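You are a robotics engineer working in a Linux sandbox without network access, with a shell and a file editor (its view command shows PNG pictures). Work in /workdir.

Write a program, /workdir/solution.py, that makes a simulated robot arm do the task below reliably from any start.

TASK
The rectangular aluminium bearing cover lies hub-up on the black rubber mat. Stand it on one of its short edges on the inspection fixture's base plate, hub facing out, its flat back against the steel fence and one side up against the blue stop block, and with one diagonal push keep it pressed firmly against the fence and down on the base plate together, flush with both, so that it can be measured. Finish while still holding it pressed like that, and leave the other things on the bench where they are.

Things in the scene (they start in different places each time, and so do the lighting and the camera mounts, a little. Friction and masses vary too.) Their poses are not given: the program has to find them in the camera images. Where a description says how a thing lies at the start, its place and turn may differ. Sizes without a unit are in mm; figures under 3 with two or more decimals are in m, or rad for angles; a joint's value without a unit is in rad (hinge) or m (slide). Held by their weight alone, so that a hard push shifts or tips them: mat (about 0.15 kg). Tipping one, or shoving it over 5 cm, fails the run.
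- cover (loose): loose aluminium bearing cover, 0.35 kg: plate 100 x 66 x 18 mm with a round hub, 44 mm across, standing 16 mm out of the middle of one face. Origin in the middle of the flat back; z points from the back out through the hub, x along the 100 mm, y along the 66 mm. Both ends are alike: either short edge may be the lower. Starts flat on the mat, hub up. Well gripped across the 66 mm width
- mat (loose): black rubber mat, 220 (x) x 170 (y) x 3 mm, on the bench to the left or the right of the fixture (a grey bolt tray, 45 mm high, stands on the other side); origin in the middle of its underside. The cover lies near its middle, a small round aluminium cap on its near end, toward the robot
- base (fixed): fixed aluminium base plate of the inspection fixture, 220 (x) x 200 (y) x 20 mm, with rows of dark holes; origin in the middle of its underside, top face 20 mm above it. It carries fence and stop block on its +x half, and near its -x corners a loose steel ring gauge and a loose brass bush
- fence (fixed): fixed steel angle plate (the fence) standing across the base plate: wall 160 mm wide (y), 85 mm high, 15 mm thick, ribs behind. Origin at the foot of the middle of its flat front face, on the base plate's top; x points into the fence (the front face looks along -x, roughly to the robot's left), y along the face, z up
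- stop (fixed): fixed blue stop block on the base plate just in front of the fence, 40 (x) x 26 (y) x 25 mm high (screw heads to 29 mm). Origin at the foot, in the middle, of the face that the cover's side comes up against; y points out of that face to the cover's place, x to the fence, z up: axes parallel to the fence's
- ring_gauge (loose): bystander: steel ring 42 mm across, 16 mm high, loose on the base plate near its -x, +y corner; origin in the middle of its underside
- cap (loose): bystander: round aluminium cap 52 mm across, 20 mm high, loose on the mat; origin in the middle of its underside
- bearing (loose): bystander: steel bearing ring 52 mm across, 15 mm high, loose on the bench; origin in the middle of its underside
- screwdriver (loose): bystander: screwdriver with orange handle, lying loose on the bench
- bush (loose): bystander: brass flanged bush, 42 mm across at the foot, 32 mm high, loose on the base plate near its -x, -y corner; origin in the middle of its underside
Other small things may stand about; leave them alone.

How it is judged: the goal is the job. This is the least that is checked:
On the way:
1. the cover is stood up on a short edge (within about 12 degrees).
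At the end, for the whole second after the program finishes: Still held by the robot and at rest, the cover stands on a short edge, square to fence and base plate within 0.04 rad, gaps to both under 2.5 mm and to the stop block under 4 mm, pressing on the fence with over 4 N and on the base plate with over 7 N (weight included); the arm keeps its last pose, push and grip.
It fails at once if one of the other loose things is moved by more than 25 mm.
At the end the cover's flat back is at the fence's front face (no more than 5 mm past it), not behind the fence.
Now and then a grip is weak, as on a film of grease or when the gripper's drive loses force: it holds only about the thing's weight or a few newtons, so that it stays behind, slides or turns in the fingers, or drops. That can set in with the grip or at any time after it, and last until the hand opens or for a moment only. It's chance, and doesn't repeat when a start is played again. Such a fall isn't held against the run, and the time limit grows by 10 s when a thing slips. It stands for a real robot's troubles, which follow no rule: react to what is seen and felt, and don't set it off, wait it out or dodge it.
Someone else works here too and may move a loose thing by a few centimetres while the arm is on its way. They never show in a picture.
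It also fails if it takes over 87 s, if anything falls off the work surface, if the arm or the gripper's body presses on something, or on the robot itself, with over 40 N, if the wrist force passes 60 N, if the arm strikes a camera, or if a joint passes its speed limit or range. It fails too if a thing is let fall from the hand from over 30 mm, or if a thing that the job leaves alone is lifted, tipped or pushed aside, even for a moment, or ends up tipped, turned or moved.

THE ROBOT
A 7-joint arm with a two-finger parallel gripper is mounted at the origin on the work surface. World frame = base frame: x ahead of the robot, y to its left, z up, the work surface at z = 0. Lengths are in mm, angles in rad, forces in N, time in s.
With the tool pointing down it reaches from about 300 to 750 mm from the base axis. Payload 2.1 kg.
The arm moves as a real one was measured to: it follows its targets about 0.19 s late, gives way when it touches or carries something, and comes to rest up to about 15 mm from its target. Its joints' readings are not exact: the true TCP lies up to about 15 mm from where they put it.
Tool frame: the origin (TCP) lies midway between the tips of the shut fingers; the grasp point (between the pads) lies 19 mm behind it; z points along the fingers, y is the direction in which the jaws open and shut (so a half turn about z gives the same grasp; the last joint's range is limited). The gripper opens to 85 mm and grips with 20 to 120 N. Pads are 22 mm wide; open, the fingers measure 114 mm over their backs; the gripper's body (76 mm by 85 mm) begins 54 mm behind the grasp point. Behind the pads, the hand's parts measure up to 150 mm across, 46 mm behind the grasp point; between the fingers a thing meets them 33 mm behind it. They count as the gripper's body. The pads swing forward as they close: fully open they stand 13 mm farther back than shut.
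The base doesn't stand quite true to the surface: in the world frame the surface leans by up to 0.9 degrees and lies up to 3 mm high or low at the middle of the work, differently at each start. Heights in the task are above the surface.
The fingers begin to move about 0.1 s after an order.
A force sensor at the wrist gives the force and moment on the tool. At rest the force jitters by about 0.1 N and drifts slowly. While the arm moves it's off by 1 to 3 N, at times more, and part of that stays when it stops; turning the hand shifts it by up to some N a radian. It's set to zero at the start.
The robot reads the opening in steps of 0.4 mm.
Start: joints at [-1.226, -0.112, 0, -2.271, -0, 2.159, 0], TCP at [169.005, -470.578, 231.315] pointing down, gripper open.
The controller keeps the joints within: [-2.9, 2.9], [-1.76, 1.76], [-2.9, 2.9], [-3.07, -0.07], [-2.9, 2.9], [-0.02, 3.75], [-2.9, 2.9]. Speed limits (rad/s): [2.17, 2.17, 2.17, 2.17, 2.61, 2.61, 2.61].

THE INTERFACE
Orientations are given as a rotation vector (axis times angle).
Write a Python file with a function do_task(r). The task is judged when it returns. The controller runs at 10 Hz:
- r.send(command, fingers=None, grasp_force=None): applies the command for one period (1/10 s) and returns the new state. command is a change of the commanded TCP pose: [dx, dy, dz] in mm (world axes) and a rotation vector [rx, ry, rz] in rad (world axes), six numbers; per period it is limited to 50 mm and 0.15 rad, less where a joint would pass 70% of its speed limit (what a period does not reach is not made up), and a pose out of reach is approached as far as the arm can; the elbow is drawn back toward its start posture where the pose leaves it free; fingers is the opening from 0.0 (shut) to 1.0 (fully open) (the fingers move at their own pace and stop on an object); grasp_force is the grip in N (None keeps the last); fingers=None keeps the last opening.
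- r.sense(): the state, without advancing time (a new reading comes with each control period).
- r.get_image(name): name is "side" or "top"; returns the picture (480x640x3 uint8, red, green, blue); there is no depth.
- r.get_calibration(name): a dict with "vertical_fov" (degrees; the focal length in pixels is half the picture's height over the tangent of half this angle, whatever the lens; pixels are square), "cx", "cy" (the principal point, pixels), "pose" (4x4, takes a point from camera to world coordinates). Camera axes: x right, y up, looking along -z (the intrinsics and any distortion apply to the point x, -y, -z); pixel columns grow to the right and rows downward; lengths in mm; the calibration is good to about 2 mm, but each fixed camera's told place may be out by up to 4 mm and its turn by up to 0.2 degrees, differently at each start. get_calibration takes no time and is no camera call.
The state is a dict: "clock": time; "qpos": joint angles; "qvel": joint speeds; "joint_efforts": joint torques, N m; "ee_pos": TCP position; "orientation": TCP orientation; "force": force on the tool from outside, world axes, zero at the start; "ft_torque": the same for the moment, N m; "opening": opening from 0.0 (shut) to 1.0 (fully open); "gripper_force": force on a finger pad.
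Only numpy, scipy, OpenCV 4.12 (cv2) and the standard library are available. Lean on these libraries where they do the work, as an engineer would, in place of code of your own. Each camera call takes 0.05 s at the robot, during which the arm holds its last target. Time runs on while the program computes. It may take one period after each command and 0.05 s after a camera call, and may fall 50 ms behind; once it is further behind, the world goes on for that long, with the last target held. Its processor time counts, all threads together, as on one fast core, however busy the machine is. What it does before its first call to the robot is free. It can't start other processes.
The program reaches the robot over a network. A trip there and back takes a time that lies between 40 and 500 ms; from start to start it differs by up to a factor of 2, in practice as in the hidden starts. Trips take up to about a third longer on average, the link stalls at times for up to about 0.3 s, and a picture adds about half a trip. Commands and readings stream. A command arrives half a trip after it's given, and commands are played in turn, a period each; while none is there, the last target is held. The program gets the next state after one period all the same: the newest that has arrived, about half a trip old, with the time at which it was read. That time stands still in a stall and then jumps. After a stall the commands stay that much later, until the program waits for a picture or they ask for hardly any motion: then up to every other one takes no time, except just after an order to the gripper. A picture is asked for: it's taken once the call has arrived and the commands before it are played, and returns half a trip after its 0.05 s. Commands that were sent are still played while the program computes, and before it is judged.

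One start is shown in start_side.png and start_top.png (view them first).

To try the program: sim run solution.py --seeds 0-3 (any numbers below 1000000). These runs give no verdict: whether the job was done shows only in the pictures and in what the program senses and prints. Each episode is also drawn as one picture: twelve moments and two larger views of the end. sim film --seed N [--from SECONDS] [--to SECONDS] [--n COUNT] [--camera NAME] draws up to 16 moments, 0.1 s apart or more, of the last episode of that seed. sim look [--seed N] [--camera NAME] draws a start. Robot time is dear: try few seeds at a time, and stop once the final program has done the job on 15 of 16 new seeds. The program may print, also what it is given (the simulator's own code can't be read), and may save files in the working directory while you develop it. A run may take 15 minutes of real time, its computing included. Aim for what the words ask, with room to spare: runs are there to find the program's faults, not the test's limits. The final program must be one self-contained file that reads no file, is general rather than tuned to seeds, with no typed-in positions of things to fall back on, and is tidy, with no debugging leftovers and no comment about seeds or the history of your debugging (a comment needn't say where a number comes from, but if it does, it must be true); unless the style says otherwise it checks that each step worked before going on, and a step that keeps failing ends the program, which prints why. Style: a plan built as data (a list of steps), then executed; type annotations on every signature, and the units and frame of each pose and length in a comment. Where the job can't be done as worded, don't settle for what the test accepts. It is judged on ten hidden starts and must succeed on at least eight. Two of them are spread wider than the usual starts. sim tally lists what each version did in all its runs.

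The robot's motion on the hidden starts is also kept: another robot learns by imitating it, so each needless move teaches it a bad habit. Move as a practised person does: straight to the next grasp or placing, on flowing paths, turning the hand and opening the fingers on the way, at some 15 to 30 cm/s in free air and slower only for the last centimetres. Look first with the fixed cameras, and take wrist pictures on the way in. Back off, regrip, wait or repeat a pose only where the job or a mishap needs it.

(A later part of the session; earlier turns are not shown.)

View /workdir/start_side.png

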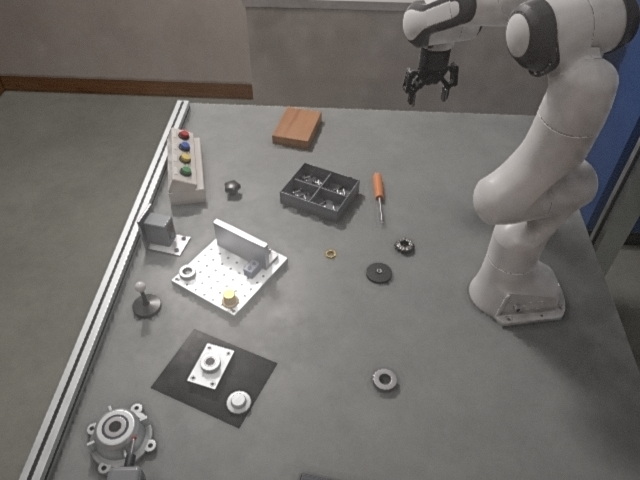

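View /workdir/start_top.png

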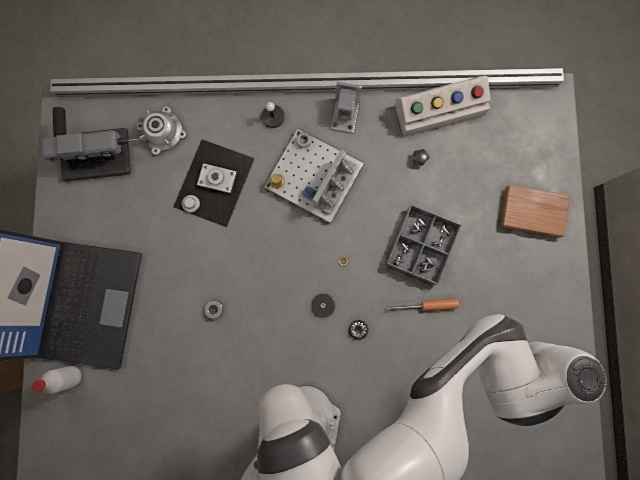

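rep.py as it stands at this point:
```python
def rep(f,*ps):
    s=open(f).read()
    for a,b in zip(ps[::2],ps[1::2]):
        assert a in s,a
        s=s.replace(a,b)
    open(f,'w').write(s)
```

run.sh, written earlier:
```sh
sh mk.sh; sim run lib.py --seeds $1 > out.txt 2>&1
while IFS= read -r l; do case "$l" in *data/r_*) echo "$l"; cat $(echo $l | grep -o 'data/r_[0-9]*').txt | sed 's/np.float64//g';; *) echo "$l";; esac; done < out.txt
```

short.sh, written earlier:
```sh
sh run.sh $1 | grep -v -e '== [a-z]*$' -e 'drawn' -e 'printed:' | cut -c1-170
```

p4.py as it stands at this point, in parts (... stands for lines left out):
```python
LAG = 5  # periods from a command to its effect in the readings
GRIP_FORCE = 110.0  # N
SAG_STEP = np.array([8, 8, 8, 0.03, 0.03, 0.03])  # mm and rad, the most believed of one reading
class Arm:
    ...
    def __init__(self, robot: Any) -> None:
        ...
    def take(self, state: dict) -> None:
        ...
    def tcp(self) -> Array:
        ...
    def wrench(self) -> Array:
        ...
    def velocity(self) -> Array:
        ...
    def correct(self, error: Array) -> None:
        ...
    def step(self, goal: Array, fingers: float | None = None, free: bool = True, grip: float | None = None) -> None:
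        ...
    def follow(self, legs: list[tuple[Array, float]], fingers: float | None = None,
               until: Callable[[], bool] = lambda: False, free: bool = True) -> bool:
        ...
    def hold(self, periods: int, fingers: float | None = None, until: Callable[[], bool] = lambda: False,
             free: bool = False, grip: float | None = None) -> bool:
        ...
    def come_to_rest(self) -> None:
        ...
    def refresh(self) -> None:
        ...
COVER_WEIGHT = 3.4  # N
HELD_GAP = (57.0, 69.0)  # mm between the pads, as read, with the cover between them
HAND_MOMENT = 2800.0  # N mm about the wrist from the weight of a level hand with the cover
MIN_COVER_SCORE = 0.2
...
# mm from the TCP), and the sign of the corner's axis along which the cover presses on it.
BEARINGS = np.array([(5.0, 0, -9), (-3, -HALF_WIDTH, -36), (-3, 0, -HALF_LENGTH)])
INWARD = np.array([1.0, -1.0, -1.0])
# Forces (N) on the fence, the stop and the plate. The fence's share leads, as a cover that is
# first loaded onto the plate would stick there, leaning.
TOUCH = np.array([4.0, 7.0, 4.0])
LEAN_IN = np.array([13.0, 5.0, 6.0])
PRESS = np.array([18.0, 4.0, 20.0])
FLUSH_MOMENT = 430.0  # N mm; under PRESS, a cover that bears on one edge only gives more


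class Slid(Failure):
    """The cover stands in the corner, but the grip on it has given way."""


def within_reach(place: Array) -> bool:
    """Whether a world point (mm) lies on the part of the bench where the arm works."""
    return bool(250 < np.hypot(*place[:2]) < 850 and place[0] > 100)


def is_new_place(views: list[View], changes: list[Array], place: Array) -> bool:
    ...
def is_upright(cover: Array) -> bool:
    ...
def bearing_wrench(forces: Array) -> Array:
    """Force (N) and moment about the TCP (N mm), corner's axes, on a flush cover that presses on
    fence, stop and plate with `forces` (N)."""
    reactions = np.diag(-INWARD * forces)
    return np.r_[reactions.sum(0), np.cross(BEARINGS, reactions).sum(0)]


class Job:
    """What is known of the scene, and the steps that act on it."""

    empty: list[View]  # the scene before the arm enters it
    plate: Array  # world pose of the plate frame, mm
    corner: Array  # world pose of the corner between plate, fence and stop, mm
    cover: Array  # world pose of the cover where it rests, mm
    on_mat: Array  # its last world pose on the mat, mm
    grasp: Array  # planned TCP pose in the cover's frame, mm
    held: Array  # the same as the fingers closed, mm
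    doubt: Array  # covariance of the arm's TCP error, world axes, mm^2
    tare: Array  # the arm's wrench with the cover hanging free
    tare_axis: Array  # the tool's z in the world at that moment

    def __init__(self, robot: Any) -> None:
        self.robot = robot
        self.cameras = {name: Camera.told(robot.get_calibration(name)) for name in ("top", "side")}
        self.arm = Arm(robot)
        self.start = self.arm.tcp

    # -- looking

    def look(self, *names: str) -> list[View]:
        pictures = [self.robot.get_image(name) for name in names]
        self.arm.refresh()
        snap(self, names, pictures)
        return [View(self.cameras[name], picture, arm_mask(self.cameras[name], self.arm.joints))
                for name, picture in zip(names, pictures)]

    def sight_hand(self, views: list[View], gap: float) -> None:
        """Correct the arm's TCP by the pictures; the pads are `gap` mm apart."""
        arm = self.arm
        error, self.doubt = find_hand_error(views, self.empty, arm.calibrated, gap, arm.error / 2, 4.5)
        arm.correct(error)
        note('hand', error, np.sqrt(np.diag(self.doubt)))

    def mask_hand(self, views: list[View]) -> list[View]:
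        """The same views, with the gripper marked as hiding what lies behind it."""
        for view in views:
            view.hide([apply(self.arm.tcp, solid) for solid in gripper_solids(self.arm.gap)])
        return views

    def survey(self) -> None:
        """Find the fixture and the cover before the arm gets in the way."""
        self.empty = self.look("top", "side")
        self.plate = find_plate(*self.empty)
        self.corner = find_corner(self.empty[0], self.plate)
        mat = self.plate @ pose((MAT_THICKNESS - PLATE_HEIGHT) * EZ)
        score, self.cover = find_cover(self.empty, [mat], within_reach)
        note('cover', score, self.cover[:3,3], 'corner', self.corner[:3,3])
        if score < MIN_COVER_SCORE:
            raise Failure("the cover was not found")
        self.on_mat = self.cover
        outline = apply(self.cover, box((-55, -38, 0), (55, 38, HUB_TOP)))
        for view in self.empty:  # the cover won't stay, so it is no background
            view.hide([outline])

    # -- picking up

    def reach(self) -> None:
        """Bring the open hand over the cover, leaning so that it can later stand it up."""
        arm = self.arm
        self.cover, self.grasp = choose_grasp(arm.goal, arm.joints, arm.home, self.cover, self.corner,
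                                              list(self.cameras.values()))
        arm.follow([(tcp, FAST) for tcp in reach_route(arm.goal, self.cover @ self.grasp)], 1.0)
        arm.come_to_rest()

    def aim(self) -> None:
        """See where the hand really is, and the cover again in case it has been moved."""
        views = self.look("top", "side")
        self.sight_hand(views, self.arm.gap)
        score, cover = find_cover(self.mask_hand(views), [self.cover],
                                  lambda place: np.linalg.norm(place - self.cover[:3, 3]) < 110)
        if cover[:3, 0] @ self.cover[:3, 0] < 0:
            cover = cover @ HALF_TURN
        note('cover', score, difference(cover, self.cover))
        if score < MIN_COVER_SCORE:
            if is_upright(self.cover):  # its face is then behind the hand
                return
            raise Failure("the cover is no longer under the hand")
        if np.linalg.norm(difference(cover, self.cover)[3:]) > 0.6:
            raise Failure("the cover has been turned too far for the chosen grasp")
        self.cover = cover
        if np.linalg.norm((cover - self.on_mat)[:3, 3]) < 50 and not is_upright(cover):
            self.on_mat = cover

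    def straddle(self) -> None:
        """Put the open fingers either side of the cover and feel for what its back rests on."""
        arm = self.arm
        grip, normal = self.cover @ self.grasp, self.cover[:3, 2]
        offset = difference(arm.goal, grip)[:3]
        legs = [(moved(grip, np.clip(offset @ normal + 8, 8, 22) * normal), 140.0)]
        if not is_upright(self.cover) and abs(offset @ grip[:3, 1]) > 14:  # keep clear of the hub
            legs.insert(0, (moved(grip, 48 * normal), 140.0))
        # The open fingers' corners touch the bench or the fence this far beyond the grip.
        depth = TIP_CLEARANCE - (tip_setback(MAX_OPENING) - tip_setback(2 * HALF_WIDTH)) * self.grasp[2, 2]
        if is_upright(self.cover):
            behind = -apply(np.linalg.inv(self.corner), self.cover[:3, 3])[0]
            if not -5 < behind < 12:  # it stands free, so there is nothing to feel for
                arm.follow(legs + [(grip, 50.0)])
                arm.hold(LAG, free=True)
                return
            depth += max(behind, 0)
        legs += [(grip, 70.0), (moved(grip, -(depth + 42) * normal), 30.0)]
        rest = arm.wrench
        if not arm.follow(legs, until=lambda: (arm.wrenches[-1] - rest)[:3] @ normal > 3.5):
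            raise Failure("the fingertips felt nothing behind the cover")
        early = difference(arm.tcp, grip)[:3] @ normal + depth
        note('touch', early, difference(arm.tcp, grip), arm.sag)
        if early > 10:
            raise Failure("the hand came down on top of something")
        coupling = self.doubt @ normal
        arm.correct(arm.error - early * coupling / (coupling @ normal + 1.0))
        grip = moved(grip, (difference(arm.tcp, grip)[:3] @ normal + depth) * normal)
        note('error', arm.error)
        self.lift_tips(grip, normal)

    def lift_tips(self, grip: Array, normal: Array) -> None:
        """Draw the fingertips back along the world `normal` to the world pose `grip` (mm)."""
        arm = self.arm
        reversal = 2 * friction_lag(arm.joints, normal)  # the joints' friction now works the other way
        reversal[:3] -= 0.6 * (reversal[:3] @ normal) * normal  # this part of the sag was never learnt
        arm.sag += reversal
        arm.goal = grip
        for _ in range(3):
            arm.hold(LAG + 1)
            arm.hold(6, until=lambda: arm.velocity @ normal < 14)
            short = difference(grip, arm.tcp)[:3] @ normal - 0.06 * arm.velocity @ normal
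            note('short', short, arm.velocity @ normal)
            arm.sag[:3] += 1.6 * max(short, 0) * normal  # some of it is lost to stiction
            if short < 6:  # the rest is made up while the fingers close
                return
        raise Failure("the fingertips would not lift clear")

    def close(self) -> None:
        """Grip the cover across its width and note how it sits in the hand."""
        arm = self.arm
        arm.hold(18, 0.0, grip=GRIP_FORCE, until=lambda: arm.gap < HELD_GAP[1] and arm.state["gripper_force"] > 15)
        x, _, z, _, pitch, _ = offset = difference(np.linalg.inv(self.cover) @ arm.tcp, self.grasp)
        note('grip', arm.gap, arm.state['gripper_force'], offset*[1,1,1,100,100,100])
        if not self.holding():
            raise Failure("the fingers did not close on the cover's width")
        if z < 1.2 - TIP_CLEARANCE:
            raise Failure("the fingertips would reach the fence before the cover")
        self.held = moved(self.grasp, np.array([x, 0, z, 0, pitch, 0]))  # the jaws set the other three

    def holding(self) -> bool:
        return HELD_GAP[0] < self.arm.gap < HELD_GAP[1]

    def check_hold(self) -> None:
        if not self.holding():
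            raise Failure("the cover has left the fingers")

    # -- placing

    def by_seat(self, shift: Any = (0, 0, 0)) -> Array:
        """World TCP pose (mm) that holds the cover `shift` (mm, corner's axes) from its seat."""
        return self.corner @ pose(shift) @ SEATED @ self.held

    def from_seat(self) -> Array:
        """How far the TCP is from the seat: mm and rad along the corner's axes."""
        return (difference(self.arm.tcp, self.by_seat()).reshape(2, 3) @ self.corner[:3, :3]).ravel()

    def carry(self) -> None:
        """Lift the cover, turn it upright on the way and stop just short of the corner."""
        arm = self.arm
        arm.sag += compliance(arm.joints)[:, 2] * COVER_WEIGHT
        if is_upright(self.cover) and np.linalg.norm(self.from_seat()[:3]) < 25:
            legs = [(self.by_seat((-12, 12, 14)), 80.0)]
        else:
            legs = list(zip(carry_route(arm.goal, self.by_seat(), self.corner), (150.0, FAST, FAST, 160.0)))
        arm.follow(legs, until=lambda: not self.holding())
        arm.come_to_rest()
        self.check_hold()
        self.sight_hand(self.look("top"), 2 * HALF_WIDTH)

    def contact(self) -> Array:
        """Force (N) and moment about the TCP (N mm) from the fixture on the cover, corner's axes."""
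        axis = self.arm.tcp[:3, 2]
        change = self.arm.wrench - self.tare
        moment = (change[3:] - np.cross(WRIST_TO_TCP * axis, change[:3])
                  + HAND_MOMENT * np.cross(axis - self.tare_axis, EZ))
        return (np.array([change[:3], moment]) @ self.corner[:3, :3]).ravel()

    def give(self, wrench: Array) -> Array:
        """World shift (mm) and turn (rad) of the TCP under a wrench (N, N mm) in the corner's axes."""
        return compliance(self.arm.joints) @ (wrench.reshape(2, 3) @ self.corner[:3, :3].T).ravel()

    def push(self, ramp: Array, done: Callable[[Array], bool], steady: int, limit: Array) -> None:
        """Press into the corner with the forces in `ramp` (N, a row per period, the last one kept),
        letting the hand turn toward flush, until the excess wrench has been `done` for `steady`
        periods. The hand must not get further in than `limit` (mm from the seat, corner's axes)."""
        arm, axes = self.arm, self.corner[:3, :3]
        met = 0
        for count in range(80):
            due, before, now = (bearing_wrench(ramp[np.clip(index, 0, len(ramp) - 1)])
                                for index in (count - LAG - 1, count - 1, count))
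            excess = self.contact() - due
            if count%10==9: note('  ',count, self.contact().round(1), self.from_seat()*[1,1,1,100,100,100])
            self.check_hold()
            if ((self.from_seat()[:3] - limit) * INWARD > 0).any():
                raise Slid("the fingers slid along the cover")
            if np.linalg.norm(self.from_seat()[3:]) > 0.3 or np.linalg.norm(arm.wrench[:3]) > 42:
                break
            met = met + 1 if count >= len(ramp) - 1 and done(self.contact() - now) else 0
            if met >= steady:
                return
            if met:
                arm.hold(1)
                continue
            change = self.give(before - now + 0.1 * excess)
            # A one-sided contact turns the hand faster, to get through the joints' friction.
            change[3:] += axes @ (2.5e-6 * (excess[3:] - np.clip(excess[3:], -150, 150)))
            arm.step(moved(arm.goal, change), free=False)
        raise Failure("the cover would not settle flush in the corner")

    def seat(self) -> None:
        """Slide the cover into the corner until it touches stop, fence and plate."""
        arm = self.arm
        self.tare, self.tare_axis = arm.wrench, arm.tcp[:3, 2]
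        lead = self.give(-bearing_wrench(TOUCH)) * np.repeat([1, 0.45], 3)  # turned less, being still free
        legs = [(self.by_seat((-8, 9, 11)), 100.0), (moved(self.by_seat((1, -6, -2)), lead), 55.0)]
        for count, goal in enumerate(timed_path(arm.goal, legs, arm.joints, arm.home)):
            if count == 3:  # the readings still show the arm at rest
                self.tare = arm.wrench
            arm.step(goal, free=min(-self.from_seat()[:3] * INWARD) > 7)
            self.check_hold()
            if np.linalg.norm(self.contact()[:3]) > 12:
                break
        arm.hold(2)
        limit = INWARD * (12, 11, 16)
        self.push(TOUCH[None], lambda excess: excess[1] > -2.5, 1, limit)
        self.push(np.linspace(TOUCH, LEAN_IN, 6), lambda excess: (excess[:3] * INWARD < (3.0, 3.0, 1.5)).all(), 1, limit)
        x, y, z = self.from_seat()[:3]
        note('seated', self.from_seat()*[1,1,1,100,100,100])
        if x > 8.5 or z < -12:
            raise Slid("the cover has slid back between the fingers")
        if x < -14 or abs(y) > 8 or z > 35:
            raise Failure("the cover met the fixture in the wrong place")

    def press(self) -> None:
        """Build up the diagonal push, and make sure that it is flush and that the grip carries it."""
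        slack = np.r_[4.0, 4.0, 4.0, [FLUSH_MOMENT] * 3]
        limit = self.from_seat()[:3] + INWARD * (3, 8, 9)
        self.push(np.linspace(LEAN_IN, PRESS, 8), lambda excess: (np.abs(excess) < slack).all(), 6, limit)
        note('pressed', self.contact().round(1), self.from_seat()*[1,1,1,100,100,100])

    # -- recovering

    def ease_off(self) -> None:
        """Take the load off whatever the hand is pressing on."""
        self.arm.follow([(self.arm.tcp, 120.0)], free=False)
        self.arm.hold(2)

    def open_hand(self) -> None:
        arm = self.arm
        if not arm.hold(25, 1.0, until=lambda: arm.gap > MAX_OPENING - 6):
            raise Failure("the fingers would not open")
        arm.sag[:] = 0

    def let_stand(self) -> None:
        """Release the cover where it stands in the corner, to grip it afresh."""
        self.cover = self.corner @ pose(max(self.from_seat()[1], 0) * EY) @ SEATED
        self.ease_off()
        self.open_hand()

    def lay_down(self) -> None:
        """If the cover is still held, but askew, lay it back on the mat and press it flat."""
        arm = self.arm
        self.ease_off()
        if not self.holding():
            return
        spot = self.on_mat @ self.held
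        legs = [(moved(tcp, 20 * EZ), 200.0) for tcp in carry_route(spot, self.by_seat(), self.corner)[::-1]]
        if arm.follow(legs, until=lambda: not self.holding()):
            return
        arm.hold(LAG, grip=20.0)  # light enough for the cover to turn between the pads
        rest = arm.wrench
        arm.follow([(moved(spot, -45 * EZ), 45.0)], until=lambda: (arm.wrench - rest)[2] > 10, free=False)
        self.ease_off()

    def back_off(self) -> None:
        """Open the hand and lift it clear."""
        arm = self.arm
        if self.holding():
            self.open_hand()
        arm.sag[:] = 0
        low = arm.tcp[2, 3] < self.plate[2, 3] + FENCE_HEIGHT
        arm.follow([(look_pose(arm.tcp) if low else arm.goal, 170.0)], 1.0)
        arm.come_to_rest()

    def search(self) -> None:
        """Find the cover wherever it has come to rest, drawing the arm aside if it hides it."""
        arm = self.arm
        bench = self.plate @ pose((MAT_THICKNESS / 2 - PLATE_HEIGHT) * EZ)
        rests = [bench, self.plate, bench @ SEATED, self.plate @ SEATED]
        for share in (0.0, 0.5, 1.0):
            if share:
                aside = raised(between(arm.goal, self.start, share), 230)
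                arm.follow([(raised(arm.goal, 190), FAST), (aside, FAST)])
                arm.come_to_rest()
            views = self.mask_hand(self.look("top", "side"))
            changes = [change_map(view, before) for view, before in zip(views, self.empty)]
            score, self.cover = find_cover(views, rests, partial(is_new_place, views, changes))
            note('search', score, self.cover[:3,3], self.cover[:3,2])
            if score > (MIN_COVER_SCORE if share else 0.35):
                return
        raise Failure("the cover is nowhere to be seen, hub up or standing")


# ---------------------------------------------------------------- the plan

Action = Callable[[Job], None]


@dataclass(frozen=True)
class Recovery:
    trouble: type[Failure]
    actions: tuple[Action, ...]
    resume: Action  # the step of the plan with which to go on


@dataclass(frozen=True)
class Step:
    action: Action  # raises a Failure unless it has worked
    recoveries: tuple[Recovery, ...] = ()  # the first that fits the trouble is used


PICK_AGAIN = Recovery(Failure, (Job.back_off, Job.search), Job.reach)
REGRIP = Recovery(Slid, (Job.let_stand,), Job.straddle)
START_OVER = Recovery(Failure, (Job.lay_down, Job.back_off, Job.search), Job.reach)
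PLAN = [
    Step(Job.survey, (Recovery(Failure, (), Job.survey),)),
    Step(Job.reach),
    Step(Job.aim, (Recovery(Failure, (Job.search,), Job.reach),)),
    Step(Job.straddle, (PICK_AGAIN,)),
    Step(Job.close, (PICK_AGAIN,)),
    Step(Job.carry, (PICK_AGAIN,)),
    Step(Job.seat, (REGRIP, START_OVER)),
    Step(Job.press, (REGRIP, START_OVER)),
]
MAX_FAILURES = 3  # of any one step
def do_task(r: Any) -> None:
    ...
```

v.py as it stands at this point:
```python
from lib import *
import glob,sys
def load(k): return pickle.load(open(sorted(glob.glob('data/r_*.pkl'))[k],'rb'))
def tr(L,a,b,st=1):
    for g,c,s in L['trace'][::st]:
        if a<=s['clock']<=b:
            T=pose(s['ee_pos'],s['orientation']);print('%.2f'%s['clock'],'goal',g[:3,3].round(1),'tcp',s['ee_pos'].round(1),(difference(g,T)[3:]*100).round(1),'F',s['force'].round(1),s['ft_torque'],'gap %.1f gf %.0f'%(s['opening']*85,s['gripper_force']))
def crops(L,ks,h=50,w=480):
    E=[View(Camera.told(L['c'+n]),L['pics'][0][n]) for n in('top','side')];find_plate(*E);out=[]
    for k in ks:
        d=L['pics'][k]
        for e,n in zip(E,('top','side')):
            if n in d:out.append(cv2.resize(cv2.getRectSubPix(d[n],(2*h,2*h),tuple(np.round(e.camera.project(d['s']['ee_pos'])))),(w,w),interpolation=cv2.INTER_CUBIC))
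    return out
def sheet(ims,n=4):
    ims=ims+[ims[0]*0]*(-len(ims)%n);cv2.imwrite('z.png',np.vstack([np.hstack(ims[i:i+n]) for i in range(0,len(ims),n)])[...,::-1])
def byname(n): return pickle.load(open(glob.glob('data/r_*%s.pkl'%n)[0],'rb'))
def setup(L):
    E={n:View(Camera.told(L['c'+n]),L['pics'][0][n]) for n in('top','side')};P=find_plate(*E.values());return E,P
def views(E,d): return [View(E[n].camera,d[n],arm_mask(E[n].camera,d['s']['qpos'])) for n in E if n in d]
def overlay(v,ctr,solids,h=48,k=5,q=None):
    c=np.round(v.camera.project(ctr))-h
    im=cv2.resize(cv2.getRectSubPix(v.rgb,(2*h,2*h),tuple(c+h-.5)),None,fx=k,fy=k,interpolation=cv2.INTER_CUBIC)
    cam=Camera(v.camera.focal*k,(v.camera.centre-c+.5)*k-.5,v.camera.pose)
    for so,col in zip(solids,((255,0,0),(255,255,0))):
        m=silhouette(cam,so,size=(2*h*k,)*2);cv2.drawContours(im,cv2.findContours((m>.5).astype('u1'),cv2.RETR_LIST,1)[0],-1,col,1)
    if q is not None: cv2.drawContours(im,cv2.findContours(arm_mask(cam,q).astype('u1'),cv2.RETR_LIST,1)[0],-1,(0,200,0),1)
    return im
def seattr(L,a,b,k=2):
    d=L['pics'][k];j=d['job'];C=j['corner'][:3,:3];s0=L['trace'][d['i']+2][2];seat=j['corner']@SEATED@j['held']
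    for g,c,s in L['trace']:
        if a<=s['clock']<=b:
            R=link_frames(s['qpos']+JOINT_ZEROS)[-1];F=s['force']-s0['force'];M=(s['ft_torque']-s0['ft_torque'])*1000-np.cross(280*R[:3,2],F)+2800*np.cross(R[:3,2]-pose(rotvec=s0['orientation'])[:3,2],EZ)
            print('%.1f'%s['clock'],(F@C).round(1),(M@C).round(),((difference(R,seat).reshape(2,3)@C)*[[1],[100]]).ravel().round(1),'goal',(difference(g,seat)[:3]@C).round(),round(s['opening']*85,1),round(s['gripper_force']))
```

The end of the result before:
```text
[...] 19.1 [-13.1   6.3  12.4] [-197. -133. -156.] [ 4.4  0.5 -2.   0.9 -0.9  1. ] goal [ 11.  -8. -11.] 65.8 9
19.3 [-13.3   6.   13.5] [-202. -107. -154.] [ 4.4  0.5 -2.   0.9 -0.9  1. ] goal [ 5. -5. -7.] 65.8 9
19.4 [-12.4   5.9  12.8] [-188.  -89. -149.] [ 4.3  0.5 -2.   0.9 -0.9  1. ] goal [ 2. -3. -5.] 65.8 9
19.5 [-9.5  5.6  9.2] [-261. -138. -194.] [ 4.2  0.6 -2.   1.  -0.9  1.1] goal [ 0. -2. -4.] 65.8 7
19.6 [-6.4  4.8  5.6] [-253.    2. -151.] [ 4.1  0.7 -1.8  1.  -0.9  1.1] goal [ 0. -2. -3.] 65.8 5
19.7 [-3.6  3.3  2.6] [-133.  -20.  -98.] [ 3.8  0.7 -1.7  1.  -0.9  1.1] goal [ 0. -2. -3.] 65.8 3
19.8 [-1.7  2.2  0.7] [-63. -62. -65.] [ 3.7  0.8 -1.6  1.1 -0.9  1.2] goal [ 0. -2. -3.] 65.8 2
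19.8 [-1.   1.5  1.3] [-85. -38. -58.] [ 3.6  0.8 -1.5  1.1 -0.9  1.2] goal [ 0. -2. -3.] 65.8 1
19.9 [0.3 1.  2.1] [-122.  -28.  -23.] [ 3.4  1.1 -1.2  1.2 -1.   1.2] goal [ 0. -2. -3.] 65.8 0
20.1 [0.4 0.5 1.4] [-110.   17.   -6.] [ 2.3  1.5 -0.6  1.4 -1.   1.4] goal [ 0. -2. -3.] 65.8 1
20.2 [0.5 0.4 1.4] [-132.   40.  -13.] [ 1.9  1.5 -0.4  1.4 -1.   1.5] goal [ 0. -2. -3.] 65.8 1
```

```bash
cd /workdir; python3 -c "
from v import *
L=byname('514360536098')
print(' '.join('%.1f:%.1f/%.0f'%(s['clock'],s['opening']*85,s['gripper_force']) for _,_,s in L['trace'] if 10.7<s['clock']<15.5))
ims=[]
for L in (L,byname('370907031794')):
    E,P=setup(L);d=L['pics'][2];v=views(E,d)[0];T=link_frames(d['s']['qpos']+JOINT_ZEROS)[-1]
    e,_=find_hand_error([v],[E['top']],T,66,np.zeros(3),5);T=moved(T,e);cv=T@np.linalg.inv(d['job']['held'])
    ims.append(overlay(v,apply(T,(0,0,-20)),[[apply(T,x) for x in gripper_solids(66)],[apply(cv,box((50,-33,0),(50,33,18)))]],h=36,k=8))
sheet(ims,2)
"; sim tally | tail -5
```

View /workdir/z.png

```text
10.7:83.6/0 10.8:70.6/2 10.9:63.1/124 11.0:63.1/124 11.1:63.1/124 11.2:63.1/124 11.3:63.1/124 11.4:63.1/124 11.5:63.1/125 11.6:63.1/125 11.7:63.1/125 11.8:63.1/125 11.9:63.1/106 12.0:62.3/121 12.1:62.3/121 12.2:62.3/121 12.3:62.3/121 12.4:62.3/121 12.5:62.3/121 12.6:62.3/121 12.7:62.3/121 12.8:62.3/121 12.9:62.3/121 13.0:62.3/121 13.1:62.3/121 13.2:62.3/121 13.3:62.3/121 13.4:62.3/121 13.5:62.3/121 13.6:62.3/121 13.7:62.3/121 13.8:62.3/121 13.9:62.3/121 14.0:62.3/121 14.1:62.3/121 14.2:62.3/121 14.3:62.3/121 14.4:62.3/121 15.2:62.3/121 15.3:62.3/121 15.3:62.3/121 15.4:62.3/121
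version 10, lib.py: 8 runs, on seeds 12-19; peak wrist force 26 N, highest fall 0 mm, largest shift of a thing to be left alone 0 mm
version 11, lib.py: 1 runs, on seeds 16; peak wrist force 26 N, highest fall 0 mm, largest shift of a thing to be left alone 0 mm
version 12, lib.py: 1 runs, on seeds 17; peak wrist force 27 N, highest fall 0 mm, largest shift of a thing to be left alone 0 mm
version 13, lib.py: 1 runs, on seeds 14; peak wrist force 25 N, highest fall 11 mm, largest shift of a thing to be left alone 0 mm
The program as it stands hasn't run.
```

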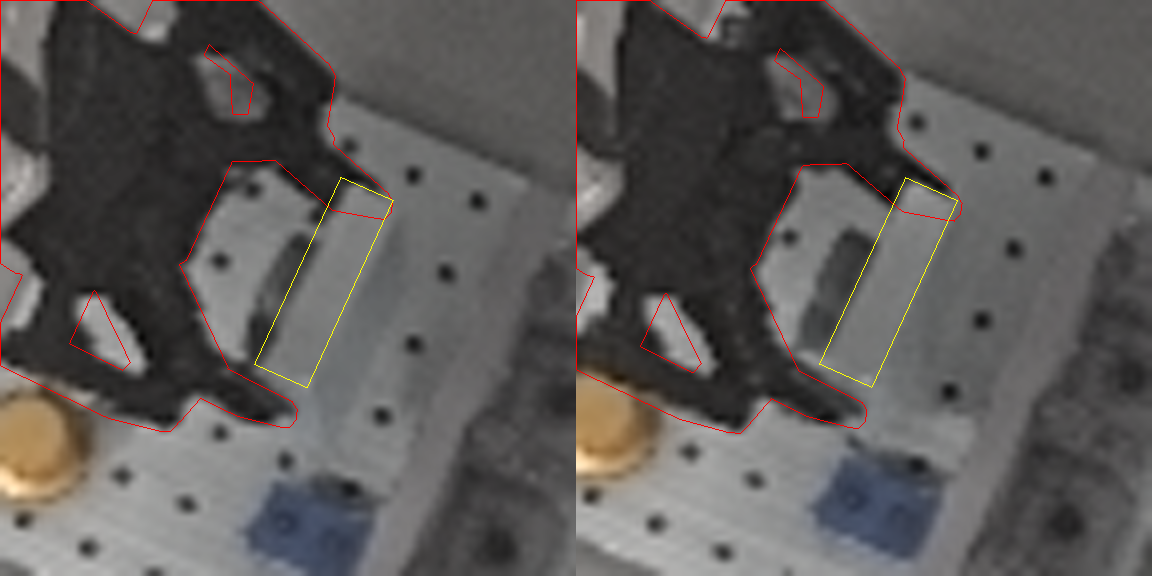

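```bash
cd /workdir; python3 - <<'E'
from rep import rep
rep('p4.py','PRESS = np.array([18.0, 4.0, 20.0])','''BEAR_DOWN = np.array([11.0, 4.0, 24.0])  # steep, so that a weak grip slides and gives itself away
PRESS = np.array([18.0, 4.0, 21.0])''',
'np.repeat([1, 0.45], 3)','np.repeat([1, 0.65], 3)',
'''        self.push(np.linspace(LEAN_IN, PRESS, 8), lambda''','''        ramp = np.r_[np.linspace(LEAN_IN, BEAR_DOWN, 7), np.linspace(BEAR_DOWN, PRESS, 8) ** 1]
        self.push(ramp, lambda''',' ** 1]',']',
'''        note('pressed',''','''        if not self.firm():
            raise Slid("the fingers have lost their force")
        note('pressed',''',
'''until=lambda: arm.gap < HELD_GAP[1] and arm.state["gripper_force"] > 15)''','''until=lambda: arm.gap < HELD_GAP[1] and self.firm())''',
'''        if z < 1.2 - TIP''','''        if not self.firm():
            raise WeakGrip("the fingers closed without force")
        if z < 1.2 - TIP''',
'''    def check_hold(self)''','''    def firm(self) -> bool:
        return bool(self.arm.state["gripper_force"] > GRIP_FORCE / 2)

    def check_hold(self)''',
'''def within_reach''','''class WeakGrip(Failure):
    """The fingers are on the resting cover, but too weakly to lift it."""


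def within_reach''',
'''            raise Failure("the fingers would not open")
        arm.sag[:] = 0
''','''            raise Failure("the fingers would not open")
''','''        self.ease_off()
        self.open_hand()
''','''        self.ease_off()
        self.open_hand()
        self.arm.sag[:] = 0
''',
'Step(Job.close, (PICK_AGAIN,)),','Step(Job.close, (Recovery(WeakGrip, (Job.open_hand,), Job.close), PICK_AGAIN)),',
'''        if is_upright(self.cover) and np.linalg.norm(self.from_seat()[:3]) < 25:
            legs = [(self.by_seat((-12, 12, 14)), 80.0)]
''','''        in_corner = is_upright(self.cover) and np.linalg.norm(self.from_seat()[:3]) < 25
        if in_corner:
            legs = [(self.by_seat((-12, 12, 14)), 80.0)]
''','''        self.sight_hand(self.look("top"), 2 * HALF_WIDTH)''','''        if in_corner:  # touching the fence has just placed the hand better than a picture would
            arm.hold(LAG, free=True)
        else:
            self.sight_hand(self.look("top"), 2 * HALF_WIDTH)''',
'x > 8.5','x > 7.5','if count%10==9','if count%5==4')
E
python3 - <<'E'
from v import *
for f in sorted(glob.glob('data/r_*.pkl')):
    S=[t[2] for t in pickle.load(open(f,'rb'))['trace']];g=np.array([s['gripper_force'] for s in S]);o=np.array([s['opening']*85 for s in S])
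    d=[(round(S[i]['clock'],1),round(g[i])) for i in range(3,len(S)-3) if g[i-3:i].min()>115 and g[i]<g[i-1]-6 and o[i+2]<66]
    if d:print(f,d)
E
(cat dev0.py; echo "MODE='loose'"; sed 's/cur()==.press.: fingers=.775/cur()=="seat" and self.tcp[2,3]<78: fingers=.786/' inj.py) > dev.py; sh run.sh 19 | cut -c1-150; cp dev0.py dev.py; sh short.sh 20-21
```

```text
data/r_1799214652364556659.pkl [(8.3, 46)]
data/r_1799214817449576889.pkl [(10.9, 110)]
data/r_1799214870210936355.pkl [(73.9, 63)]
data/r_1799214874495524239.pkl [(27.9, 61)]
data/r_1799215100930953304.pkl [(15.5, 57)]
data/r_1799215514360536098.pkl [(11.9, 106), (18.7, 3)]
seed 19: ran (57.72 s, 0.85 s of it while the program computed)
  peaks (forces smoothed over 0.04 s; joint_speed as a share of its limit): {'wrist_N': 26.8, 'joint_speed': 0.45}
  printed:
    Trouble at 'carry': the cover has left the fingers; recovering.
    Trouble at 'carry': the cover has left the fingers; recovering.
    Trouble at 'press': the fingers have lost their force; recovering.
    The cover is held pressed into the corner.
    data/r_1799215707566944072
0.0 == survey
1.2 cover 0.80 [404.58 335.15   4.08] corner [523.79 -75.96  19.17]
1.2 == reach
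1.3 plan 45.00 [10.81 10.96 12.12] [1.65 0.79] 0.25 [ 0.27  0.41  0.21 -2.39  1.63  2.53 -2.65] [ 0.34  0.68 -0.28 -1.71 -0.45  1.84 -0.7 ]
6.0 == aim
7.2 hand [ 4.51 -0.79 -2.15] [1.01 2.67 3.8 ]
7.2 cover 0.80 [-0.02  0.03  0.    0.    0.    0.  ]
7.2 == straddle
9.3 touch -1.20 [  0.47   1.26 -10.77   0.02   0.     0.  ] [ 4.3   6.29 -0.59 -0.   -0.02 -0.  ]
9.3 error [ 4.51 -0.16 -1.02]
10.2 short 2.39 10.94
10.2 == close
11.0 grip 63.06 124.20 [-0.2   1.85 -0.33  0.55 -0.29 -0.14]
11.0 == carry
12.8 FAIL the cover has left the fingers
12.8 == back_off
13.4 == search
14.8 search 0.78 [411.9  332.     2.63] [-0.01 -0.01  1.  ]
14.8 == reach
14.8 plan 40.00 [7.88 7.89 8.8 ] [1.54 0.77] 0.35 [ 0.35  0.4   0.18 -2.37  1.58  2.61 -2.55] [ 0.38  0.74 -0.3  -1.65 -0.46  1.77 -0.69]
15.8 == aim
17.2 hand [3.87 2.52 3.62] [1.08 3.15 4.48]
17.3 cover 0.79 [ 0.12  0.11  0.   -0.   -0.    0.  ]
17.3 == straddle
19.1 touch 6.09 [-3.01 -0.97 -3.91  0.01  0.01  0.01] [ 3.25  6.4   2.11  0.01 -0.01  0.  ]
19.1 error [ 4.17 -0.74 -2.2 ]
19.9 short -0.17 10.79
19.9 == close
20.6 grip 62.67 124.49 [0.29 0.31 1.48 0.06 1.62 0.38]
20.6 == carry
22.3 FAIL the cover has left the fingers
22.3 == back_off
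23.7 == search
25.0 search 0.77 [419.49 329.1    2.68] [-0.01 -0.01  1.  ]
25.0 == reach
25.0 plan 40.00 [7.67 8.14 8.46] [1.22 0.77] 0.36 [ 0.41  0.4   0.1  -2.36  1.57  2.58 -2.54] [ 0.39  0.74 -0.32 -1.65 -0.46  1.77 -0.7 ]
26.6 == aim
27.8 hand [ 4.54 -0.84 -0.56] [1.23 4.04 5.58]
27.9 cover 0.78 [-0.24  0.06 -0.    0.   -0.    0.  ]
27.9 == straddle
29.8 touch 1.94 [-1.83  0.54 -8.04  0.01  0.01  0.01] [ 5.18  4.22  1.48  0.01 -0.01 -0.01]
29.8 error [ 4.72 -2.04 -2.44]
30.7 short 0.37 7.11
30.7 == close
31.4 grip 63.85 83.80 [-0.67  1.35 -0.79  0.25  0.66  0.16]
31.4 == carry
35.8 hand [ 1.34  1.53 -2.  ] [1.88 1.46 4.51]
35.8 == seat
38.3    4 [ -3.6   5.1   4.1 -50.9  -4.6  36.4] [ 2.42 -3.33 -3.97 -0.33 -2.57 -0.36]
38.8    9 [ -5.3   5.6   5.2  16.3  -9.7 100.6] [ 5.48 -3.38 -4.2  -0.46 -3.38 -0.  ]
39.1 seated [ 5.65 -3.35 -4.17 -0.45 -3.43  0.03]
39.1 == press
39.6    4 [-11.3   4.7   7.   81.6  -0.7 320.3] [ 5.81 -3.33 -4.18 -0.46 -3.49  0.07]
40.1    9 [-13.7   4.9  10.8 128.7   1.9 212.3] [ 5.93 -3.37 -4.4  -0.48 -3.66  0.37]
40.6    14 [ -14.6    5.5   21.   -38.6   83.9 -474.8] [ 5.92 -3.36 -4.78 -0.51 -3.91  0.93]
41.1    19 [ -17.4    5.3   22.2  -77.4   70.6 -597.5] [ 6.07 -3.36 -4.78 -0.52 -3.95  0.96]
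41.6    24 [ -18.2    5.3   22.4  -83.2   80.6 -645.5] [ 6.11 -3.33 -4.74 -0.51 -3.96  0.96]
42.1    29 [ -19.1    4.6   21.8 -143.6   62.7 -561.1] [ 6.22 -3.29 -4.75 -0.45 -3.96  0.89]
42.6    34 [ -20.1    3.9   21.  -237.    -3.  -500. ] [ 6.25 -3.24 -4.67 -0.38 -3.94  0.82]
43.1    39 [ -20.5    3.5   20.6 -275.7  -39.1 -461.1] [ 6.28 -3.22 -4.66 -0.35 -3.94  0.79]
43.6    44 [ -20.     3.6   21.  -253.6  -19.6 -345.7] [ 6.23 -3.25 -4.7  -0.37 -3.82  0.65]
43.9 FAIL the fingers have lost their force
43.9 == let_stand
45.7 == straddle
47.4 touch -0.62 [ -1.11 -11.74   1.91  -0.02  -0.01   0.  ] [-2.71 -0.16  4.61  0.01 -0.   -0.01]
47.4 error [ 1.71  1.86 -2.45]
48.3 short -0.25 6.88
48.3 == close
49.0 grip 62.67 124.15 [ 2.6  -2.16  2.63 -0.78  1.19 -0.06]
49.0 == carry
50.4 == seat
52.4    4 [ -2.4   7.1   6.9 502.1 127.9  85.3] [ 1.77 -1.98  0.2  -1.88 -1.34 -0.98]
52.9    9 [ -7.4   6.1   7.8 489.3  36.5 203.5] [ 2.23 -1.94  0.28 -1.85 -1.4  -1.03]
53.1 seated [ 2.43 -1.87  0.31 -1.83 -1.41 -1.07]
53.1 == press
53.5    4 [-12.1   4.5   7.6 421.7  31.3 325.7] [ 2.51 -1.84  0.35 -1.81 -1.44 -1.07]
54.0    9 [-13.3   3.4  12.2 417.3  41.4 366.1] [ 2.56 -1.95  0.06 -1.57 -1.38 -0.73]
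54.5    14 [-12.9   2.9  21.7 520.1 204.  306.9] [ 2.77 -2.59 -0.45 -0.66 -1.71  0.26]
55.0    19 [-16.4   3.3  21.9 360.3 155.4 155.5] [ 3.02 -2.61 -0.45 -0.61 -1.85  0.41]
55.2 pressed [-17.5   3.4  22.1 285.6 170.1  90.3] [ 3.08 -2.56 -0.41 -0.57 -1.89  0.42]
56.0 held [-18.    3.6  22.1 216.5 188.3  40.7] [ 3.09 -2.59 -0.39 -0.56 -1.91  0.43]
seed 19 drawn, picture: /workdir/pics/film_48_19.png
1 run
seed 20: ran (23.35 s, 0.36 s of it while the program computed)
  peaks (forces smoothed over 0.04 s; joint_speed as a share of its limit): {'wrist_N': 25.73, 'joint_speed': 0.46}
    The cover is held pressed into the corner.
    data/r_1799215734862323666
1.3 cover 0.78 [561.21 230.34   2.62] corner [538.28 -82.45  21.77]
1.4 plan 34.00 [ 8.87  8.94 10.59] [0.9 0.8] 0.49 [ 0.12  0.99  0.24 -1.22  0.04  1.66  0.46] [ 0.48  0.75 -0.35 -1.7  -0.63  1.83  2.41]
7.4 hand [ 0.26 -1.13  3.86] [1.92 2.66 3.71]
7.4 cover 0.73 [ 0.08  0.13 -0.   -0.    0.    0.  ]
9.4 touch 3.67 [-0.33 -0.52 -6.7   0.    0.01  0.  ] [ 0.44  4.42 -0.48  0.02 -0.    0.  ]
9.4 error [ 0.74 -2.97  0.45]
10.4 short 1.33 4.81
11.2 grip 62.67 126.58 [-1.37  0.17 -0.16  0.47  0.92 -0.65]
15.7 hand [-1.53 -3.11 -0.32] [1.79 1.77 4.43]
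17.9    4 [ -3.3   5.4   6.6 322.3 189.   74.3] [ 0.39 -3.09 -1.09  0.13 -1.31 -2.53]
18.4    9 [ -6.1   5.3   7.5 372.8 263.5 166.7] [ 0.96 -3.18 -1.08  0.19 -1.47 -2.44]
18.7 seated [ 1.33 -3.19 -1.04  0.2  -1.48 -2.44]
19.1    4 [-11.5   4.4   7.7 371.5 293.4 317.4] [ 1.29 -3.17 -0.98  0.21 -1.47 -2.44]
19.5    9 [-13.4   3.3  11.3 348.7 309.4 346.4] [ 1.35 -3.2  -1.16  0.23 -1.29 -2.22]
20.1    14 [-13.5   3.   21.6 161.1 407.2 256.8] [ 1.68 -3.35 -1.52  0.28 -1.33 -0.63]
20.6    19 [-16.3   2.6  22.1 224.8 424.6 367.2] [ 1.99 -3.37 -1.47  0.26 -1.41 -0.38]
20.8 pressed [-17.4   2.6  22.1 243.9 424.1 387.8] [ 2.08 -3.38 -1.45  0.26 -1.43 -0.34]
21.6 held [-17.9   2.5  22.3 227.7 430.5 392.9] [ 2.14 -3.39 -1.45  0.26 -1.41 -0.28]
seed 21: ran (4.76 s, 0.18 s of it while the program computed)
  peaks (forces smoothed over 0.04 s; joint_speed as a share of its limit): {'wrist_N': 0.07, 'joint_speed': 0.0}
    Trouble at 'survey': the fixture's hole pattern was not found; recovering.
    Trouble at 'survey': the fixture's hole pattern was not found; recovering.
    Stopped at 'survey': the fixture's hole pattern was not found.
    data/r_1799215716730000827
1.0 FAIL the fixture's hole pattern was not found
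2.1 FAIL the fixture's hole pattern was not found
3.3 FAIL the fixture's hole pattern was not found
2 run
```

```bash
cd /workdir; python3 -c "
from v import *
L=byname('707566944072')
for a,b in((10.9,13),(20.6,22.5)):tr(L,a,b)
L=byname('716730000827');d=L['pics'][0];v=View(Camera.told(L['ctop']),d['top']);b=blueness(v)
print(np.median(b));print(cv2.connectedComponentsWithStats((b>np.median(b)+.2).astype('u1'))[2])
cv2.imwrite('z.png',np.hstack([d['top'][...,::-1],d['side'][...,::-1]]))
"; sim film --seed 19 --from 11 --to 13.2 --n 12 --camera side
```

View /workdir/z.png

```text
10.99 goal [404.5 335.9   9.5] tcp [409.6 333.3  13.9] [ 1.1  2.4 -0.3] F [-0.1 -0.6 -3.3] [-2.05 -0.12 -0.04] gap 63.1 gf 124
11.11 goal [404.5 335.5  11.6] tcp [408.3 332.7  13.2] [ 1.3  2.3 -0.4] F [ 0.3 -0.1 -2.1] [-1.81 -0.11 -0.07] gap 63.1 gf 122
11.21 goal [404.5 334.5  16.9] tcp [408.2 332.8  13.2] [ 1.3  2.3 -0.4] F [ 0.4 -0.3 -1.7] [-1.65 -0.23 -0.15] gap 64.6 gf 45
11.29 goal [404.5 332.7  26.4] tcp [408.2 332.8  13.2] [ 1.3  2.3 -0.4] F [ 0.2  0.2 -2.6] [-1.75 -0.18 -0.12] gap 64.6 gf 41
11.39 goal [406.2 329.4  38.4] tcp [408.2 332.8  13.2] [ 0.5  2.3 -0.7] F [ 0.1 -0.  -2.6] [-1.75 -0.18 -0.13] gap 64.6 gf 41
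11.48 goal [410.3 324.2  51.6] tcp [408.2 332.9  13.2] [-1.5  2.2 -1.5] F [ 0.3 -0.1 -2.6] [-1.76 -0.18 -0.13] gap 64.6 gf 41
11.57 goal [417.4 317.2  63.4] tcp [408.2 332.8  13.2] [-5.   2.2 -2.8] F [ 0.2 -0.3 -2.6] [-1.76 -0.18 -0.11] gap 64.6 gf 40
11.67 goal [426.5 308.8  74. ] tcp [408.3 332.8  13.6] [-9.5  2.1 -4.5] F [-0.6  0.  -3.2] [-1.82 -0.05  0.03] gap 64.6 gf 40
11.81 goal [436.7 299.4  83.4] tcp [409.  333.   17.3] [-14.4   2.   -6.7] F [-0.7  0.2 -3.3] [-1.71 -0.01  0.09] gap 64.6 gf 31
11.90 goal [446.2 290.2  92.3] tcp [409.6 332.7  23.5] [-19.    1.9  -8.7] F [-1.5  0.3 -3.3] [-1.66  0.06  0.14] gap 64.2 gf 24
11.92 goal [455.1 281.1 100.8] tcp [409.8 332.6  25. ] [-23.7   2.1 -10.5] F [-1.2  0.3 -3.2] [-1.7   0.02  0.13] gap 63.5 gf 29
12.08 goal [463.7 271.9 109. ] tcp [414.9 328.4  46.4] [-26.6   2.1 -12. ] F [-1.7  0.5 -1.2] [-1.38 -0.13  0.05] gap 39.4 gf 1
12.18 goal [463.7 271.9 109. ] tcp [422.3 321.3  61.4] [-23.9   2.2 -10.9] F [-0.8 -0.8 -1.5] [-1.33 -0.07  0.02] gap 23.6 gf 0
12.29 goal [463.7 271.9 109. ] tcp [432.5 311.6  76.6] [-19.6   2.3  -9.3] F [-1.  -0.5 -0.6] [-1.26 -0.06 -0.01] gap 6.3 gf 0
12.35 goal [463.7 271.9 109. ] tcp [438.1 306.3  83.9] [-17.1   2.3  -8.4] F [-0.2 -0.2 -0.4] [-1.21 -0.1  -0.05] gap 0.4 gf 0
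12.45 goal [463.7 271.9 109. ] tcp [446.2 297.4  94.4] [-12.4   2.1  -6.8] F [-0.3 -0.2  0.4] [-1.15 -0.07 -0.03] gap 0.0 gf 0
12.61 goal [463.7 271.9 109. ] tcp [456.3 282.1 107.4] [-4.6  1.2 -4.3] F [-0.6 -0.2 -0.9] [-1.05 -0.04 -0.01] gap 0.0 gf 0
12.71 goal [463.7 271.9 109. ] tcp [461.5 275.2 115. ] [-1.3  1.  -2.7] F [ 0.1 -0.9  0.8] [-1.   -0.1  -0.07] gap 0.0 gf 0
12.77 goal [463.7 271.9 109. ] tcp [463.2 273.8 118.1] [-0.7  1.1 -2.1] F [-0.2 -0.6  0.5] [-0.96 -0.08 -0.05] gap 0.0 gf 0
12.87 goal [463.7 271.9 109. ] tcp [464.1 273.2 120.3] [-0.5  1.1 -1.6] F [-0.1 -0.4  0. ] [-0.94 -0.02 -0.03] gap 0.0 gf 0
12.97 goal [463.7 271.9 109. ] tcp [464.1 273.2 120.3] [-0.5  1.  -1.4] F [-0.2 -0.1 -0. ] [-0.97 -0.04 -0.01] gap 0.0 gf 0
20.65 goal [412.  332.4   7.3] tcp [416.2 330.1  14.8] [-0.9  2.  -0.9] F [-0.  -1.5 -2.3] [-2.05 -0.32 -0.23] gap 62.7 gf 124
20.75 goal [412.  332.    9.4] tcp [416.2 329.5  15.5] [-0.7  2.1 -0.8] F [ 0.1 -0.4 -4. ] [-1.94 -0.1  -0.04] gap 62.7 gf 123
20.85 goal [412.  331.1  14.7] tcp [415.1 329.4  14.7] [-0.6  1.9 -0.8] F [-0.  -1.6  1.1] [-1.37 -0.13 -0.05] gap 62.7 gf 121
20.96 goal [412.  329.5  24.2] tcp [415.  329.5  14.7] [-0.6  1.9 -0.8] F [-0.   0.1 -2.6] [-1.62 -0.14 -0.04] gap 64.2 gf 61
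21.04 goal [413.3 326.5  36.2] tcp [415.  329.5  14.7] [-1.3  1.9 -1.1] F [ 0.  -0.1 -2.8] [-1.66 -0.15 -0.07] gap 64.2 gf 58
21.14 goal [416.9 321.8  49.1] tcp [415.  329.5  14.8] [-3.1  1.9 -1.7] F [ 0.2  0.  -2.7] [-1.67 -0.17 -0.09] gap 64.2 gf 58
21.23 goal [423.  315.4  60.4] tcp [415.  329.4  14.7] [-6.1  1.9 -2.9] F [ 0.3  0.2 -2.6] [-1.6  -0.26 -0.15] gap 64.2 gf 58
21.36 goal [431.  307.7  70.3] tcp [414.8 329.4  15. ] [-10.    1.7  -4.5] F [ 0.  -0.4 -3.8] [-1.84 -0.15 -0.07] gap 64.2 gf 58
21.41 goal [440.  299.2  79.1] tcp [414.8 329.3  15.6] [-14.5   1.6  -6.3] F [-0.6 -0.4 -4.1] [-1.85 -0.12 -0.  ] gap 64.2 gf 57
21.51 goal [448.6 290.6  87.5] tcp [415.5 329.4  19. ] [-18.6   1.4  -8.1] F [-0.6 -0.2 -4.1] [-1.78 -0.07  0.04] gap 64.2 gf 51
21.64 goal [456.8 282.1  95.7] tcp [418.9 329.   31.3] [-22.    1.4  -9.7] F [ 0.2 -0.2 -0.9] [-1.31 -0.08  0.06] gap 56.8 gf 0
21.76 goal [456.8 282.1  95.7] tcp [423.3 325.9  47.6] [-20.3   1.3  -9.3] F [-1.4 -0.1 -1.1] [-1.24 -0.05  0.01] gap 39.0 gf 0
21.82 goal [456.8 282.1  95.7] tcp [427.9 321.8  57.2] [-18.4   1.5  -8.7] F [-0.8 -0.8 -0.5] [-1.2  -0.07  0.01] gap 28.8 gf 0
21.93 goal [456.8 282.1  95.7] tcp [436.1 313.9  70.7] [-14.8   1.7  -7.4] F [-0.  -1.5  0.4] [-1.17 -0.08  0.  ] gap 12.6 gf 0
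21.98 goal [456.8 282.1  95.7] tcp [441.2 309.   77.8] [-12.3   1.7  -6.5] F [ 0.1 -1.5  0.4] [-1.14 -0.09 -0.01] gap 3.2 gf 0
22.13 goal [456.8 282.1  95.7] tcp [452.5 295.9  92.5] [-5.4  1.3 -4.3] F [-0.1 -0.4 -0.7] [-1.01 -0.08 -0.02] gap 0.0 gf 0
22.25 goal [456.8 282.1  95.7] tcp [458.6 288.3 101.6] [-1.5  1.  -2.5] F [0.1 0.4 0.1] [-0.98 -0.1  -0.05] gap 0.0 gf 0
22.33 goal [456.8 282.1  95.7] tcp [460.5 287.1 105.5] [-0.9  1.1 -1.8] F [ 0.  -0.2  0.6] [-0.93 -0.07 -0.02] gap 0.0 gf 0
22.43 goal [456.7 281.7  98.1] tcp [461.  286.9 106.5] [-0.7  1.1 -1.4] F [-0.2 -0.4 -0.1] [-0.95 -0.06 -0.03] gap 0.0 gf 0
-0.05981461
[[     0      0    640    480 305984]
 [   437    100     11     11    102]
 [   271    215      5      6     20]
 [     0    246     35    126   1094]]
picture: /workdir/pics/part_0_19.png
```

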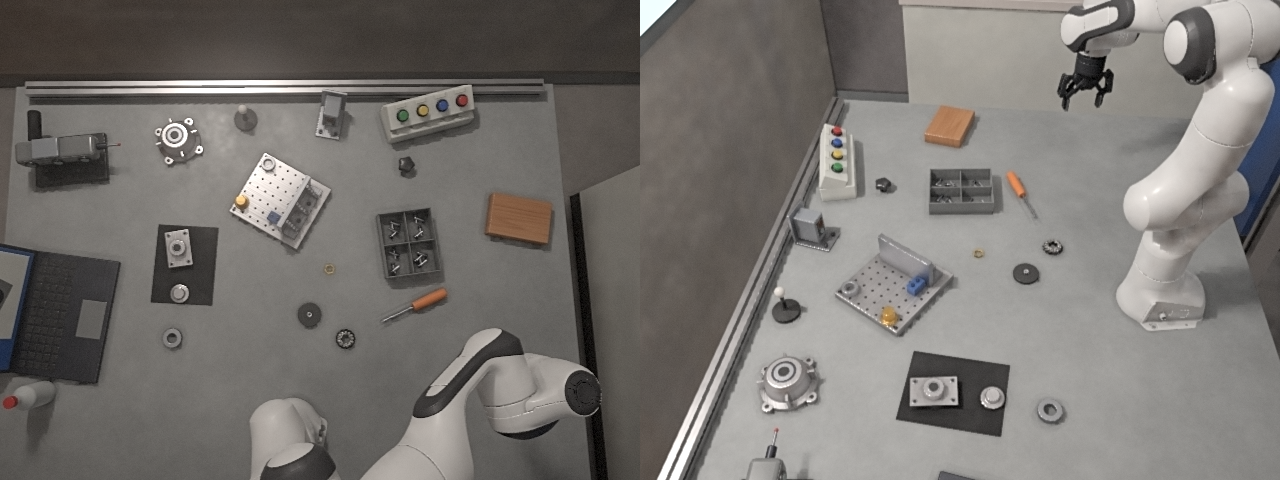

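```bash
cd /workdir; python3 - <<'E'
from v import *
for n,t in(('652364556659',8.3),('817449576889',10.9),('870210936355',73.9),('100930953304',15.5),('707566944072',38)):
    L=byname(n);print(n,' '.join('%.1f:%.1f/%.0f'%(s['clock'],s['opening']*85,s['gripper_force']) for _,_,s in L['trace'] if t-.4<s['clock']<t+2.2));print()
ims=[]
for f in sorted(glob.glob('data/r_*.pkl'))[-3:]:
    L=pickle.load(open(f,'rb'))
    if 'hole pattern' in ' '.join(L['txt']):
        d=L['pics'][0];ims=[cv2.resize(d['top'][185:245,245:305],(480,480),interpolation=2),cv2.resize(d['side'][255:315,245:305],(480,480),interpolation=2)]
sheet(ims,2)
E
```

View /workdir/z.png

```text
652364556659 8.0:62.7/125 8.0:62.7/125 8.2:62.7/126 8.3:64.6/46 8.4:65.0/34 8.5:65.0/34 8.6:65.0/34 8.6:65.0/33 8.7:65.0/29 8.8:61.9/122 8.9:61.9/122 9.0:61.9/122 9.2:61.9/122 9.3:61.9/122 9.3:61.9/122 9.5:61.9/122 9.6:61.9/122 9.6:61.9/122 9.8:61.9/122 9.9:61.9/122 10.0:61.9/122 10.1:61.9/122 10.1:61.9/122 10.2:61.9/122 10.4:61.9/122 10.4:61.9/122

817449576889 10.6:62.7/121 10.7:62.7/121 10.8:62.7/121 10.9:62.7/118 10.9:62.7/110 11.1:62.7/109 11.2:62.7/109 11.3:62.7/109 11.3:62.7/109 11.4:62.7/109 11.5:62.7/109 11.7:62.7/109 11.8:62.7/109 11.8:62.7/109 11.9:62.7/109 12.1:62.7/109 12.2:62.7/109 12.2:62.7/109 12.4:62.7/109 12.5:62.7/109 12.6:62.7/109 12.7:62.7/109 12.8:62.7/109 12.9:62.7/109 13.0:62.7/109

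870210936355 73.6:62.3/123 73.7:62.3/123 73.8:62.3/123 73.9:63.9/63 74.0:64.2/60 74.0:64.2/60 74.1:64.2/60 74.2:64.2/60 74.4:64.2/60 74.4:64.2/60 74.5:64.2/60 74.7:64.2/60 75.4:64.2/60 75.6:64.2/60 75.7:64.2/60 75.8:64.2/60 75.9:64.2/60 76.0:64.2/60

100930953304 15.2:62.7/126 15.3:62.7/126 15.4:62.7/126 15.5:62.7/126 15.5:64.6/57 15.6:65.0/27 15.8:65.0/23 15.9:65.0/23 16.0:65.0/23 16.1:65.0/23 16.2:63.1/124 16.3:63.1/124 16.4:63.1/124 16.5:63.1/124 16.6:63.1/124 16.7:63.1/125 16.8:63.1/125 16.9:63.1/125 17.0:63.1/125 17.1:63.1/125 17.1:63.1/125 17.3:63.1/125 17.3:63.1/125 17.5:63.1/125 17.6:63.1/125 17.7:63.1/125

707566944072 37.7:65.8/0 37.8:67.0/2 37.9:67.0/2 38.0:67.0/2 38.1:67.0/2 38.2:67.0/2 38.3:67.0/3 38.4:67.0/3 38.5:67.0/3 38.6:67.0/3 38.7:67.0/3 38.8:67.0/5 38.9:67.0/6 39.0:67.0/6 39.1:67.0/6 39.1:67.0/6 39.3:67.0/6 39.4:67.0/6 39.5:67.0/6 39.6:67.0/6 39.7:67.0/7 39.8:67.0/7 39.9:67.0/8 40.0:67.0/9 40.1:67.0/10 40.2:67.0/11
```

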